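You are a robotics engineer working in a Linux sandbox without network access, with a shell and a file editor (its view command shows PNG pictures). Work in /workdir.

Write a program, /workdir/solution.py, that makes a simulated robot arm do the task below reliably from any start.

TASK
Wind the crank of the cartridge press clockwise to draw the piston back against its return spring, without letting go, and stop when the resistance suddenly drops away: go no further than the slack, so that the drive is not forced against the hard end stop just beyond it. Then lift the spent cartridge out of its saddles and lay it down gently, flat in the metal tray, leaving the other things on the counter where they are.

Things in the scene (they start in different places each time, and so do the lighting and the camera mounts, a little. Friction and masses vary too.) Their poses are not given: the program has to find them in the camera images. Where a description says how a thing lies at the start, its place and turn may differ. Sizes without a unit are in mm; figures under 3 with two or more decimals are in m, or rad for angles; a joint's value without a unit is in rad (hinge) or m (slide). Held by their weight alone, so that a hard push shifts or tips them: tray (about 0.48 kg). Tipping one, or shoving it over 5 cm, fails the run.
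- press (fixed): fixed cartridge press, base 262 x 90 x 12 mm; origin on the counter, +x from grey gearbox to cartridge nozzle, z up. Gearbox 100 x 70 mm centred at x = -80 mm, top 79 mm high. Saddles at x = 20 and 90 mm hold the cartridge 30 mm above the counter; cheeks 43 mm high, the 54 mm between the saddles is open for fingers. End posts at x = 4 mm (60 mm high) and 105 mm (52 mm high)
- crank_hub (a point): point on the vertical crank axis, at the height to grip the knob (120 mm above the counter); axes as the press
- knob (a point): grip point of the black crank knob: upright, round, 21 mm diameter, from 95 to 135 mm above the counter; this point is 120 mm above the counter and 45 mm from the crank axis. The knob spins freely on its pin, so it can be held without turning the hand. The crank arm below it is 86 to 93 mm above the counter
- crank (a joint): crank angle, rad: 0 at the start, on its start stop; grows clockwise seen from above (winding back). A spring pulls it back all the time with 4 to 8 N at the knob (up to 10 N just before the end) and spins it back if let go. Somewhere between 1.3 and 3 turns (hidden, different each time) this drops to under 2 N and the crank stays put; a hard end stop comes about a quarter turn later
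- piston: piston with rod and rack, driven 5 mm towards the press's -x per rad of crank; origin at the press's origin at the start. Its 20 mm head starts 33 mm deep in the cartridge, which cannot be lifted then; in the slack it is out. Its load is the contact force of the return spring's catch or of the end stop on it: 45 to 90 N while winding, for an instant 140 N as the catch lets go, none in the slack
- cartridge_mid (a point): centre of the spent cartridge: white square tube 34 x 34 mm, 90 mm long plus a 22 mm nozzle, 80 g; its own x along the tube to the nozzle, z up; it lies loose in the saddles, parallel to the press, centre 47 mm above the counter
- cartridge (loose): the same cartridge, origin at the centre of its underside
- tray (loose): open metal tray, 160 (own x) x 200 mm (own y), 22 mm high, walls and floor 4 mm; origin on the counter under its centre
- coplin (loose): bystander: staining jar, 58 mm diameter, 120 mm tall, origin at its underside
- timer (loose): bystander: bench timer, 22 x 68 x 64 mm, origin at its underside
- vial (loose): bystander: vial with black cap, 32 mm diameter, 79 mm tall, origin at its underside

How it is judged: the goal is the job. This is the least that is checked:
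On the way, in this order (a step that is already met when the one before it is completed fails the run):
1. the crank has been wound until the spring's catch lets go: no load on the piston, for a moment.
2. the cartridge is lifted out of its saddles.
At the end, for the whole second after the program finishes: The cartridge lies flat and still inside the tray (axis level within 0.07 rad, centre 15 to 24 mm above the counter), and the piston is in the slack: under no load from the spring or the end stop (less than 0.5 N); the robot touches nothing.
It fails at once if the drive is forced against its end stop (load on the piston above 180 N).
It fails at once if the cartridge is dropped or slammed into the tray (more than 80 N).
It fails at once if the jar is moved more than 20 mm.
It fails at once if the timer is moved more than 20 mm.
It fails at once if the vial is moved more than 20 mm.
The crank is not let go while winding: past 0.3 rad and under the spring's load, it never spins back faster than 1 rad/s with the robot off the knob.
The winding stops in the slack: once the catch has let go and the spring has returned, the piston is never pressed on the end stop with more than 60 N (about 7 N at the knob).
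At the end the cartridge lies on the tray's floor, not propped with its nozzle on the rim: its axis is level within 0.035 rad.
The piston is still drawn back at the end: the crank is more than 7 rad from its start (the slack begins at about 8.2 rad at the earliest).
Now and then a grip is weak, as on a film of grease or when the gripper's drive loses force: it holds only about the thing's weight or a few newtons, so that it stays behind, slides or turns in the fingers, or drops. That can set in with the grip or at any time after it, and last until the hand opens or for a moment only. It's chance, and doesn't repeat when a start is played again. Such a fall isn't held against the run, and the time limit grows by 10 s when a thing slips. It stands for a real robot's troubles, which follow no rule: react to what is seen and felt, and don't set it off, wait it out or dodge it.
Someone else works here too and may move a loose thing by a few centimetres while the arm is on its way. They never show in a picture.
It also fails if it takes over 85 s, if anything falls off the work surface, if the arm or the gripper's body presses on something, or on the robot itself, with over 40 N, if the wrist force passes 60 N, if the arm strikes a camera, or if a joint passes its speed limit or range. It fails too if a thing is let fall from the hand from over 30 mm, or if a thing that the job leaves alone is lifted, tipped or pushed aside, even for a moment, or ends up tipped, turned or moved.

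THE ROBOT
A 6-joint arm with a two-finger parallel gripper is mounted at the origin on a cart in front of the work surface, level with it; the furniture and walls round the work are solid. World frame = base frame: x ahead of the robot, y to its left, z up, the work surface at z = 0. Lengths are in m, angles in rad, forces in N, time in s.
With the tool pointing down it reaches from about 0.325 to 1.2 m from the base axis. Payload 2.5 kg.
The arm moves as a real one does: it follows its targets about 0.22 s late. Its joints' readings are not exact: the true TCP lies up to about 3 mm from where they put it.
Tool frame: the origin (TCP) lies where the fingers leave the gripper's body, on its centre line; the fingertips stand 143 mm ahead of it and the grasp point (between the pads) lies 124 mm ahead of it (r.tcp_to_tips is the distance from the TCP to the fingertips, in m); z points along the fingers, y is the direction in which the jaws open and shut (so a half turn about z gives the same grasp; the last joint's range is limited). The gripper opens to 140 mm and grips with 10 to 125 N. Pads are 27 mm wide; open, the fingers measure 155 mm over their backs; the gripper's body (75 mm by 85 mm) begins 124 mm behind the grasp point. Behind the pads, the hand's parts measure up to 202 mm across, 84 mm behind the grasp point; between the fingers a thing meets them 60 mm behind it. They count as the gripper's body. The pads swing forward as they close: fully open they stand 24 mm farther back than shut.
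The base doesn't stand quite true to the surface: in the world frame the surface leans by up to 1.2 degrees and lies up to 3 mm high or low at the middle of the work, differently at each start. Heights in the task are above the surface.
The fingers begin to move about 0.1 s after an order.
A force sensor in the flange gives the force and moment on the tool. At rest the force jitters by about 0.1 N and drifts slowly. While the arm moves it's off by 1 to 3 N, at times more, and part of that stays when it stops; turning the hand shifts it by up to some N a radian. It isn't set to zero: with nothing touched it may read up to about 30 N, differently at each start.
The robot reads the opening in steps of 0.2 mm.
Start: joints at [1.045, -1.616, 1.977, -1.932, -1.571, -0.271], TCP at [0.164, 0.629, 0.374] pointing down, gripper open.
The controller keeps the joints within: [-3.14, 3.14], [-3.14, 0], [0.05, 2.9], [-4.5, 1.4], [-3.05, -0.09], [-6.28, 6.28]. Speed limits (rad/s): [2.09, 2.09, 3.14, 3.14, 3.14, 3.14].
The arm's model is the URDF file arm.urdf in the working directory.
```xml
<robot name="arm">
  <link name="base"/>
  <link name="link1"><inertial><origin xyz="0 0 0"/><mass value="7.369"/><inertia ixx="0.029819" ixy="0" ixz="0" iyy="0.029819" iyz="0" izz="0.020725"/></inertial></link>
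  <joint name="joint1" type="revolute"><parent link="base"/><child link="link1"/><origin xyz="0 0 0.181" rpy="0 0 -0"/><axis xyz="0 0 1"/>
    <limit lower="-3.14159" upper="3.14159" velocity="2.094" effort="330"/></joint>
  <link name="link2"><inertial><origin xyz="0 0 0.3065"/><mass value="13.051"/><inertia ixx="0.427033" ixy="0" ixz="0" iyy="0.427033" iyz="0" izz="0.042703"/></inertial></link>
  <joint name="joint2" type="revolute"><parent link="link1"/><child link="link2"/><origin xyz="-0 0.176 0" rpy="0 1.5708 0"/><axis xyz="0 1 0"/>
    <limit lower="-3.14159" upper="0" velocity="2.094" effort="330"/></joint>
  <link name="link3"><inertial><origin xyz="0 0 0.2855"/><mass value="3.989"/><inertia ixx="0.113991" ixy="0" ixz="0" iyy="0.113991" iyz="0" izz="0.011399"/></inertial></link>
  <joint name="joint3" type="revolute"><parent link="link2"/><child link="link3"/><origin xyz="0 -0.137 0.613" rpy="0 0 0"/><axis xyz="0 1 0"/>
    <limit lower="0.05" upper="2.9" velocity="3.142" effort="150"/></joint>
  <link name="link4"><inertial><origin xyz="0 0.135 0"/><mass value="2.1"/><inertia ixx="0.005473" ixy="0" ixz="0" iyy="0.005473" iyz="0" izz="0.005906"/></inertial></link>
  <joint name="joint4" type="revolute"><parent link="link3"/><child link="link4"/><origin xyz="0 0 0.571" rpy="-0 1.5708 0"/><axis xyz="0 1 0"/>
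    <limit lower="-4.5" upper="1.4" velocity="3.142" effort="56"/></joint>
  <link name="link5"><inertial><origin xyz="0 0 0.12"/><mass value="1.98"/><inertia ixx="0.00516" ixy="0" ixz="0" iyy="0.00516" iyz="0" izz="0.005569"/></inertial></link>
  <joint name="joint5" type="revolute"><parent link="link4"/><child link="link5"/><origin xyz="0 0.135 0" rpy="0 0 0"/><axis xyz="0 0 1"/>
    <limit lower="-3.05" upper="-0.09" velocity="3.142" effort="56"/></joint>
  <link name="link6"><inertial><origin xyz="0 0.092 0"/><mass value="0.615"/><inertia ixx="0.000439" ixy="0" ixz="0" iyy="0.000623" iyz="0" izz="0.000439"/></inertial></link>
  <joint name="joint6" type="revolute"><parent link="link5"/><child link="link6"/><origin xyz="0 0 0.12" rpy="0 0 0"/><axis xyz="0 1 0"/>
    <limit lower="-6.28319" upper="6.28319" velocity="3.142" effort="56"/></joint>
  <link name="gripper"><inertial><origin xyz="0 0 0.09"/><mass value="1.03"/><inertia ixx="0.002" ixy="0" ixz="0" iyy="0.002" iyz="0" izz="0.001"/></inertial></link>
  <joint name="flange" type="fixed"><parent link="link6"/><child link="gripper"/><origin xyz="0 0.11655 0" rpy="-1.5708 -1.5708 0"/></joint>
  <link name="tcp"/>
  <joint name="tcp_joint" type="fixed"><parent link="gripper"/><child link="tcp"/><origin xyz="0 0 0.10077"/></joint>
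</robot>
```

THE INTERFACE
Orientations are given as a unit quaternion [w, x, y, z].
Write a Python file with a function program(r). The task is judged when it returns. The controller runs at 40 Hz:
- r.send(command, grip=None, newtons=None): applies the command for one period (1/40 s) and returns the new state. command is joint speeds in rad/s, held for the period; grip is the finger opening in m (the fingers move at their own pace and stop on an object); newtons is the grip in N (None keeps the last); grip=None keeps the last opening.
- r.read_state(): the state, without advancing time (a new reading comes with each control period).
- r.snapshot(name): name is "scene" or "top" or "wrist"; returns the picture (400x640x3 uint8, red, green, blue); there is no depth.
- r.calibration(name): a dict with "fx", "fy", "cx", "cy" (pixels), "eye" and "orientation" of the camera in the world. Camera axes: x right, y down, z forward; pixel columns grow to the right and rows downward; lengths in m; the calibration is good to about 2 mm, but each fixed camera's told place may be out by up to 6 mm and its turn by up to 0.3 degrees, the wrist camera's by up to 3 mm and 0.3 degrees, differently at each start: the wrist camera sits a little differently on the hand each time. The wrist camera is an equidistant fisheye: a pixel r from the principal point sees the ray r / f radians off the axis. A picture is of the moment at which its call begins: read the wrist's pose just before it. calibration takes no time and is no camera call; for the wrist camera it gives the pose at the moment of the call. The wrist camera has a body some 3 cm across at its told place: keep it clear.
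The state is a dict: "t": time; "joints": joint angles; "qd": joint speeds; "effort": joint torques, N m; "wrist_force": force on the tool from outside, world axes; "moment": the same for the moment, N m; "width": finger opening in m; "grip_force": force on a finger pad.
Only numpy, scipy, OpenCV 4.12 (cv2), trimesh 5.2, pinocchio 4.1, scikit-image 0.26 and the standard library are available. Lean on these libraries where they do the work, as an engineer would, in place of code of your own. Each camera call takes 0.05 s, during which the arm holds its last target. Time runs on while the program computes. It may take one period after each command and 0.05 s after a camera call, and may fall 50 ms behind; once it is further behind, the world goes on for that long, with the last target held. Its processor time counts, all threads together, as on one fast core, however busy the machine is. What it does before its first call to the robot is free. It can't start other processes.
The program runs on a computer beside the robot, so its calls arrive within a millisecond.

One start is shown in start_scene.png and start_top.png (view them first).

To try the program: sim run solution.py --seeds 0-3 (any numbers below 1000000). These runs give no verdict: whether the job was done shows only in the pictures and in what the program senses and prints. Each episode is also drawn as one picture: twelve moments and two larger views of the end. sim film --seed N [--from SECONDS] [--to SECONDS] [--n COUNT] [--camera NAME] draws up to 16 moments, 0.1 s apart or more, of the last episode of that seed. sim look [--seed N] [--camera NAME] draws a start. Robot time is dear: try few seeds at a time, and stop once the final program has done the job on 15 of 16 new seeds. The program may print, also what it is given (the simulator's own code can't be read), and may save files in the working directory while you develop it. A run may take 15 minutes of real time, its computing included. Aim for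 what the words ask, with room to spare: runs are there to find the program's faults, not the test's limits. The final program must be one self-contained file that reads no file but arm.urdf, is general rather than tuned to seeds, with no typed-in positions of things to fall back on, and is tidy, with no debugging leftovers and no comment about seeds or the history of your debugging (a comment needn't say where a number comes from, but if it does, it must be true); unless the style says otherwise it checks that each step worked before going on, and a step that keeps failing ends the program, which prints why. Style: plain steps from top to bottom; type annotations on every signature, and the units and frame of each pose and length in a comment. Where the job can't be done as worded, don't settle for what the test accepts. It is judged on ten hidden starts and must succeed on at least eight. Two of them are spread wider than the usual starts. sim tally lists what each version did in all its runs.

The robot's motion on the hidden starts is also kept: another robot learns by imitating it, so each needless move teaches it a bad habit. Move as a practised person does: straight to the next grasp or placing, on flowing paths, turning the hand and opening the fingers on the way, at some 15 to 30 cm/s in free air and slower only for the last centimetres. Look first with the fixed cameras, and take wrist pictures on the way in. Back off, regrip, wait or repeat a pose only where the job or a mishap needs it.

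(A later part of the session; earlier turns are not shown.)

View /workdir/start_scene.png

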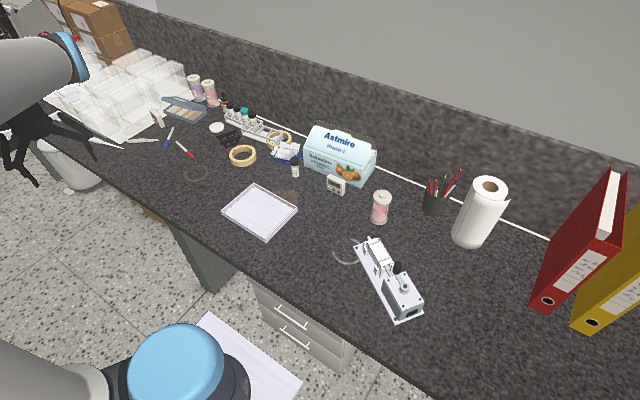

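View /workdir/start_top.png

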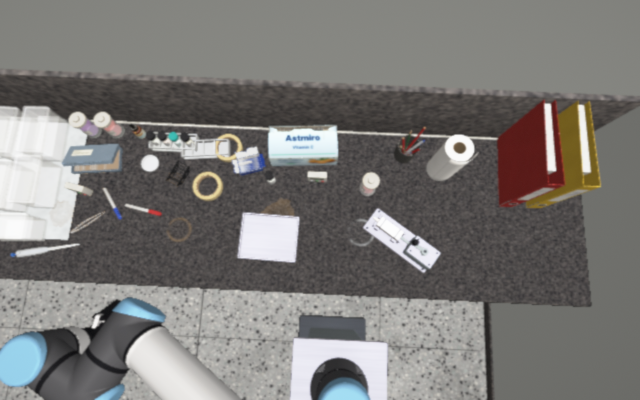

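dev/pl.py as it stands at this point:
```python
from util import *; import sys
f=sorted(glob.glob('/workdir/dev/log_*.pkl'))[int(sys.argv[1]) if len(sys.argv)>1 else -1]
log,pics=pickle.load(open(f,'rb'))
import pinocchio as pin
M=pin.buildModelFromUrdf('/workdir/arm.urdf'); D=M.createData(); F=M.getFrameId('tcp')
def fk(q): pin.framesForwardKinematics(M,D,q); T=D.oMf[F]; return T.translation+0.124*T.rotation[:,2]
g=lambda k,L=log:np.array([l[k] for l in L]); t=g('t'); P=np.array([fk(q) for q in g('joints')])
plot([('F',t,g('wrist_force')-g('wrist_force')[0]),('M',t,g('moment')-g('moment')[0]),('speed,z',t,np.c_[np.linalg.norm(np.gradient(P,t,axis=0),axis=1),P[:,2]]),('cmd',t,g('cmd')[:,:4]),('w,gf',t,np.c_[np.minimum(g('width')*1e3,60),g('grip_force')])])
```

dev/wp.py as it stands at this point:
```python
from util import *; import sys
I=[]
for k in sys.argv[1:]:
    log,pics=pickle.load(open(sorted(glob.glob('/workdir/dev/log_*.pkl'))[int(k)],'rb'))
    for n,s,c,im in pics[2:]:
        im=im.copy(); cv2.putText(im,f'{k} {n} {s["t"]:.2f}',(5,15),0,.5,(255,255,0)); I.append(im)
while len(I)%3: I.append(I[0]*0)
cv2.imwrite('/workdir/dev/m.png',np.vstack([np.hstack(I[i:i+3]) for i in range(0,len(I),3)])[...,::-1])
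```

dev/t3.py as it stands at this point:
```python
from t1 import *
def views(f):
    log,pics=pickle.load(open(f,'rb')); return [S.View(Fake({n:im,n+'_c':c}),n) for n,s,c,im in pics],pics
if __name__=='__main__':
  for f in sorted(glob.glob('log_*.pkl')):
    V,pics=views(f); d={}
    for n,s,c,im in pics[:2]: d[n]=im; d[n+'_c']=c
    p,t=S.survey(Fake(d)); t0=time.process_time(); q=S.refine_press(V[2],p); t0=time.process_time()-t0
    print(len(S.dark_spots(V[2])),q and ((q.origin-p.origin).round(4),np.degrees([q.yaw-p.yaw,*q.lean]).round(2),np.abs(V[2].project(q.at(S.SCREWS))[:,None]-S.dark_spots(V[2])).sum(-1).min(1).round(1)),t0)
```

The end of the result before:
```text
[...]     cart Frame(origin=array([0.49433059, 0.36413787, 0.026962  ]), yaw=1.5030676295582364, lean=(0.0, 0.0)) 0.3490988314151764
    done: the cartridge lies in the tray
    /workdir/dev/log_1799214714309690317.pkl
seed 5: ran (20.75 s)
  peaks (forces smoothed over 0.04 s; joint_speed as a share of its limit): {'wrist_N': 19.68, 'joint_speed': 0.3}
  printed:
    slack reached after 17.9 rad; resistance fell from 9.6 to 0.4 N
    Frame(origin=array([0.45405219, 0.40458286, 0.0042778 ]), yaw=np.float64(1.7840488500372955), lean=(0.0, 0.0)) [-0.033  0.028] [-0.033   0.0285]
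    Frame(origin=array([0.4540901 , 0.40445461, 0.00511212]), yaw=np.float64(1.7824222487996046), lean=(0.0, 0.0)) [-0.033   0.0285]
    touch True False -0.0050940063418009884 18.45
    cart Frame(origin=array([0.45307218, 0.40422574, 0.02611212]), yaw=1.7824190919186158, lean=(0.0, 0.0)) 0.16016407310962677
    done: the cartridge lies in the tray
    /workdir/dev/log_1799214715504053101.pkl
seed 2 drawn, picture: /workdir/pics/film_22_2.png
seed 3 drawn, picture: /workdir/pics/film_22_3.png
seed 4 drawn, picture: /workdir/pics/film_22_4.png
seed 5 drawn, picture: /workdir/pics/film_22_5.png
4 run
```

```bash
cd /workdir/dev; python pl.py -4; python wp.py -4 -3 -2 -1
```

View /workdir/dev/plot.png

View /workdir/dev/m.png

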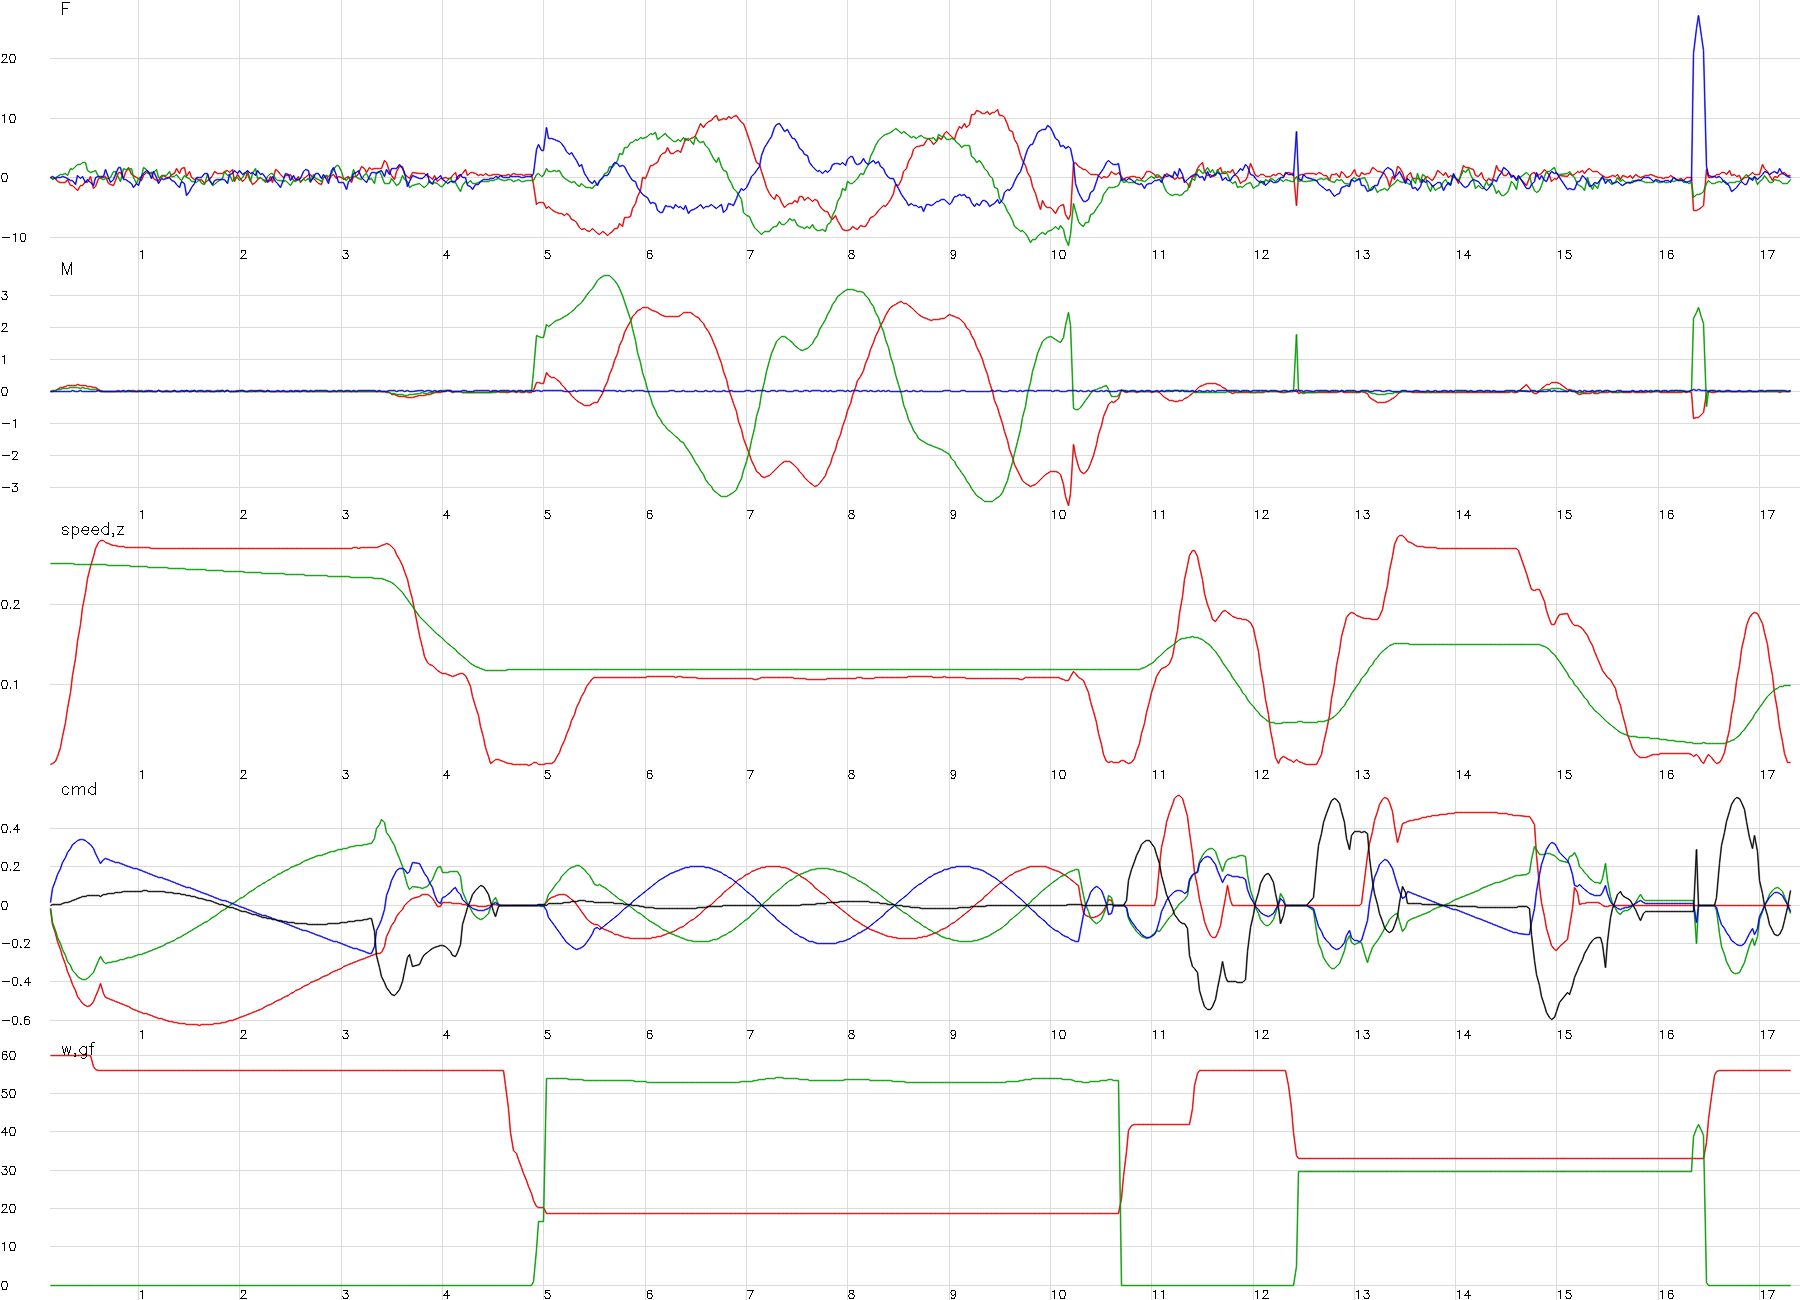

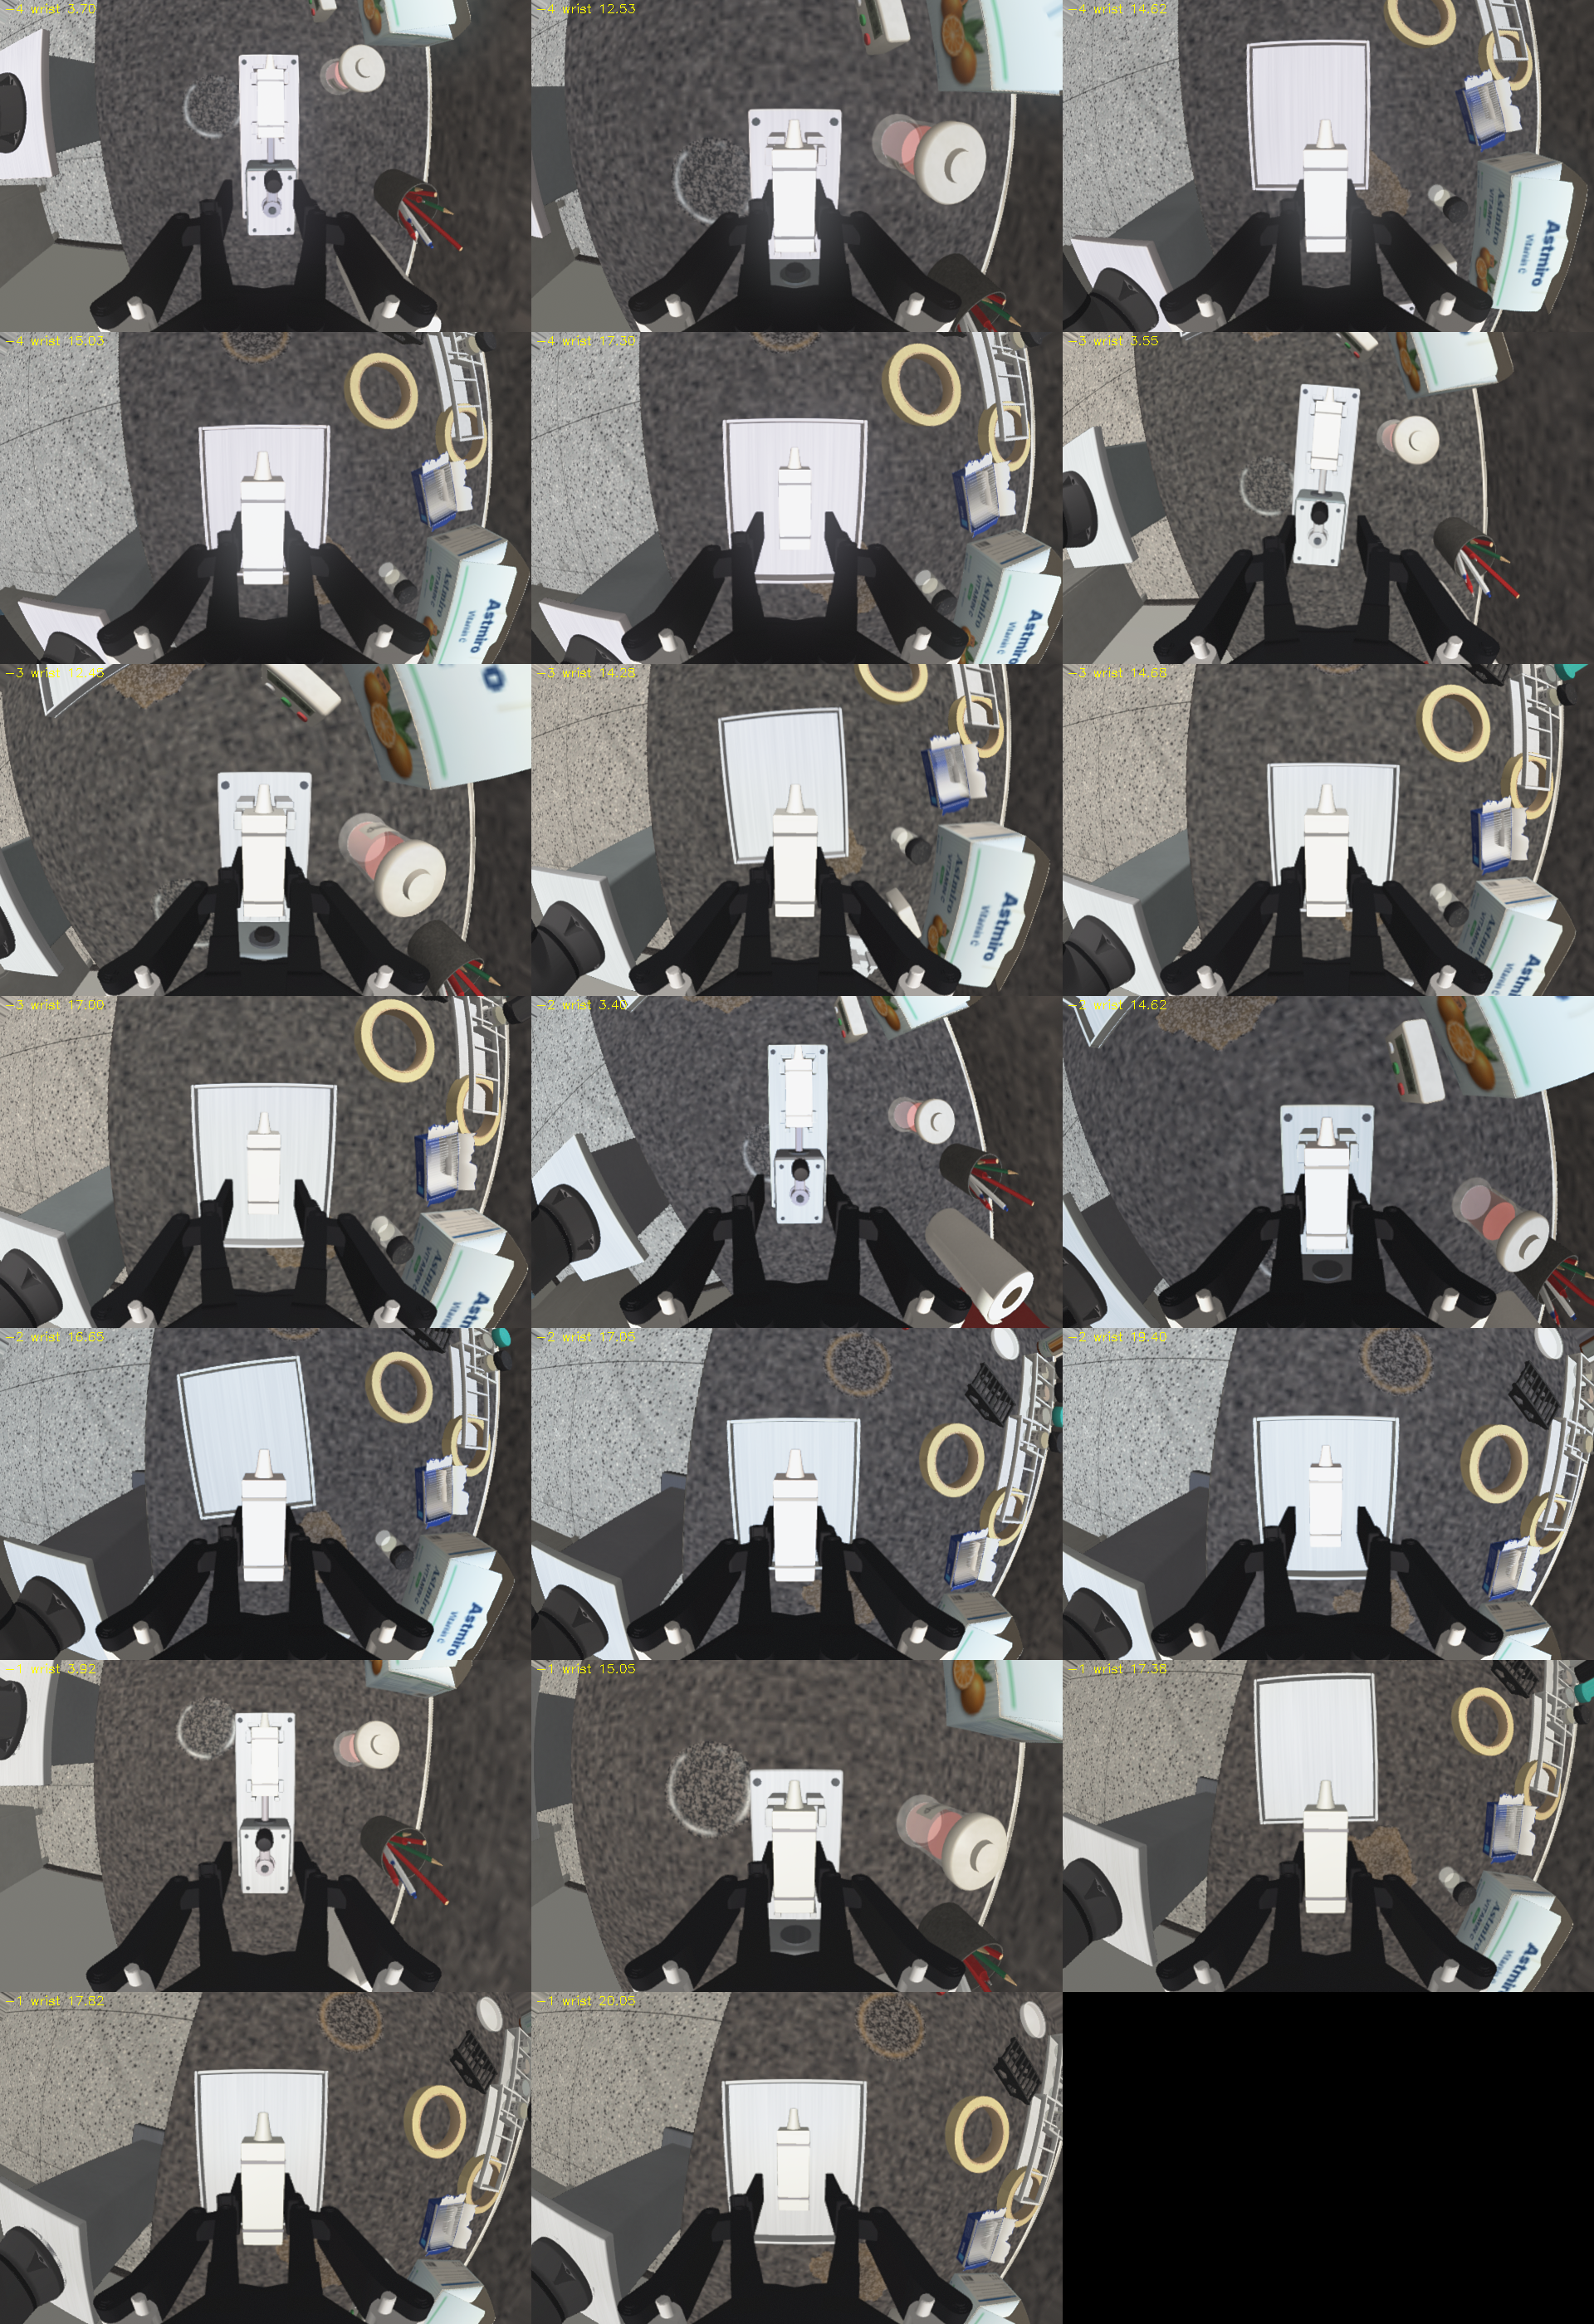

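```bash
cd /workdir/dev; cat > t4.py <<'E'
from t3 import *
import pinocchio as pin
from scipy.optimize import least_squares
from scipy.ndimage import gaussian_filter1d as gf
M=pin.buildModelFromUrdf('/workdir/arm.urdf'); D=M.createData(); Fi=M.getFrameId('tcp')
def fk(q): pin.framesForwardKinematics(M,D,q); T=D.oMf[Fi]; return np.r_[T.translation+0.124*T.rotation[:,2],np.arctan2(T.rotation[1,0],T.rotation[0,0])]
for f in sorted(glob.glob('log_*.pkl'))[-4:]:
    V,pics=views(f); d={}
    for n,s,c,im in pics[:2]: d[n]=im; d[n+'_c']=c
    p,t=S.survey(Fake(d)); q=S.refine_press(V[2],p)
    h=fk(pics[4][1]['joints']); g=S.ground_grid(.008*S.UP,(.06,.004),.0001)+[0,.012,0]
    pr=V[4].sample(S.Frame(h[:3],h[3]).at(g)).mean(0); x=g[0,:,0]; d1=gf(pr,5,order=1); d2=gf(pr,8,order=2)
    a=x[x<-.04][np.argmax(np.abs(d1[x<-.04]))]; m=(x>.038)&(x<.048); b=x[m][np.argmin(d1[m])]
    bs=[x[m][np.argmax(d2[m])] for m in (np.abs(x+.03)<.006,np.abs(x-.03)<.006)]
    print('ends',a,b,b-a,'bands',bs[1]-bs[0])
    for k in (0,1):
        obs=[]
        for v in (V[2],V[3]):
            sp=S.dark_spots(v); u=v.project(q.at(S.SCREWS[k])); e=np.linalg.norm(sp-u,axis=1); obs.append((v,sp[e.argmin()]))
        s=least_squares(lambda P:np.concatenate([v.project(q.at(P))-u for v,u in obs]),S.SCREWS[k]); print('  screw',(s.x*1e3).round(1),np.abs(s.fun).max().round(2))
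log,pics=pickle.load(open('p1.pkl','rb')); V=[S.View(Fake({'wrist':im,'wrist_c':c}),'wrist') for s,c,im in pics[1:]]
q=S.Frame(np.array([.6137,-.0847,-.001]),1.1135)
P=[]
for k in range(7):
    obs=[]
    for v in V:
        sp=S.dark_spots(v); u=v.project(q.at(S.SCREWS[k])); e=np.linalg.norm(sp-u,axis=1)
        if e.min()<3: obs.append((v,sp[e.argmin()]))
    s=least_squares(lambda P:np.concatenate([v.project(q.at(P))-u for v,u in obs]),S.SCREWS[k]); print('screw',len(obs),(s.x*1e3).round(1),np.abs(s.fun).max().round(2))
E
python t4.py
```

```text
ends -0.04709999999999963 0.04530000000000302 0.09240000000000265 bands 0.06170000000000177
  screw [119.1  36.7  17.7] 0.41
  screw [118.9 -37.3  19. ] 0.45
ends -0.04779999999999965 0.04420000000000299 0.09200000000000264 bands 0.06120000000000175
  screw [119.   37.2  19.3] 0.23
  screw [119.1 -36.8  19.2] 0.12
ends -0.04819999999999966 0.04350000000000297 0.09170000000000263 bands 0.06190000000000177
  screw [118.8  36.8  19.1] 0.32
  screw [118.8 -37.1  19.6] 0.23
ends -0.04789999999999965 0.04420000000000299 0.09210000000000264 bands 0.06210000000000178
  screw [119.   36.5  16.7] 0.45
  screw [119.1 -37.5  19.8] 0.5
screw 4 [119.1  37.   18.5] 0.55
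screw 4 [119.  -37.1  17.8] 0.65
screw 4 [-41.8  23.6  81.4] 0.74
screw 4 [-41.9 -24.3  80.9] 0.62
screw 4 [-117.5   23.7   80.9] 0.74
screw 4 [-117.9  -24.3   80.2] 0.6
screw 4 [-79.9  -0.4  99.4] 0.72
```

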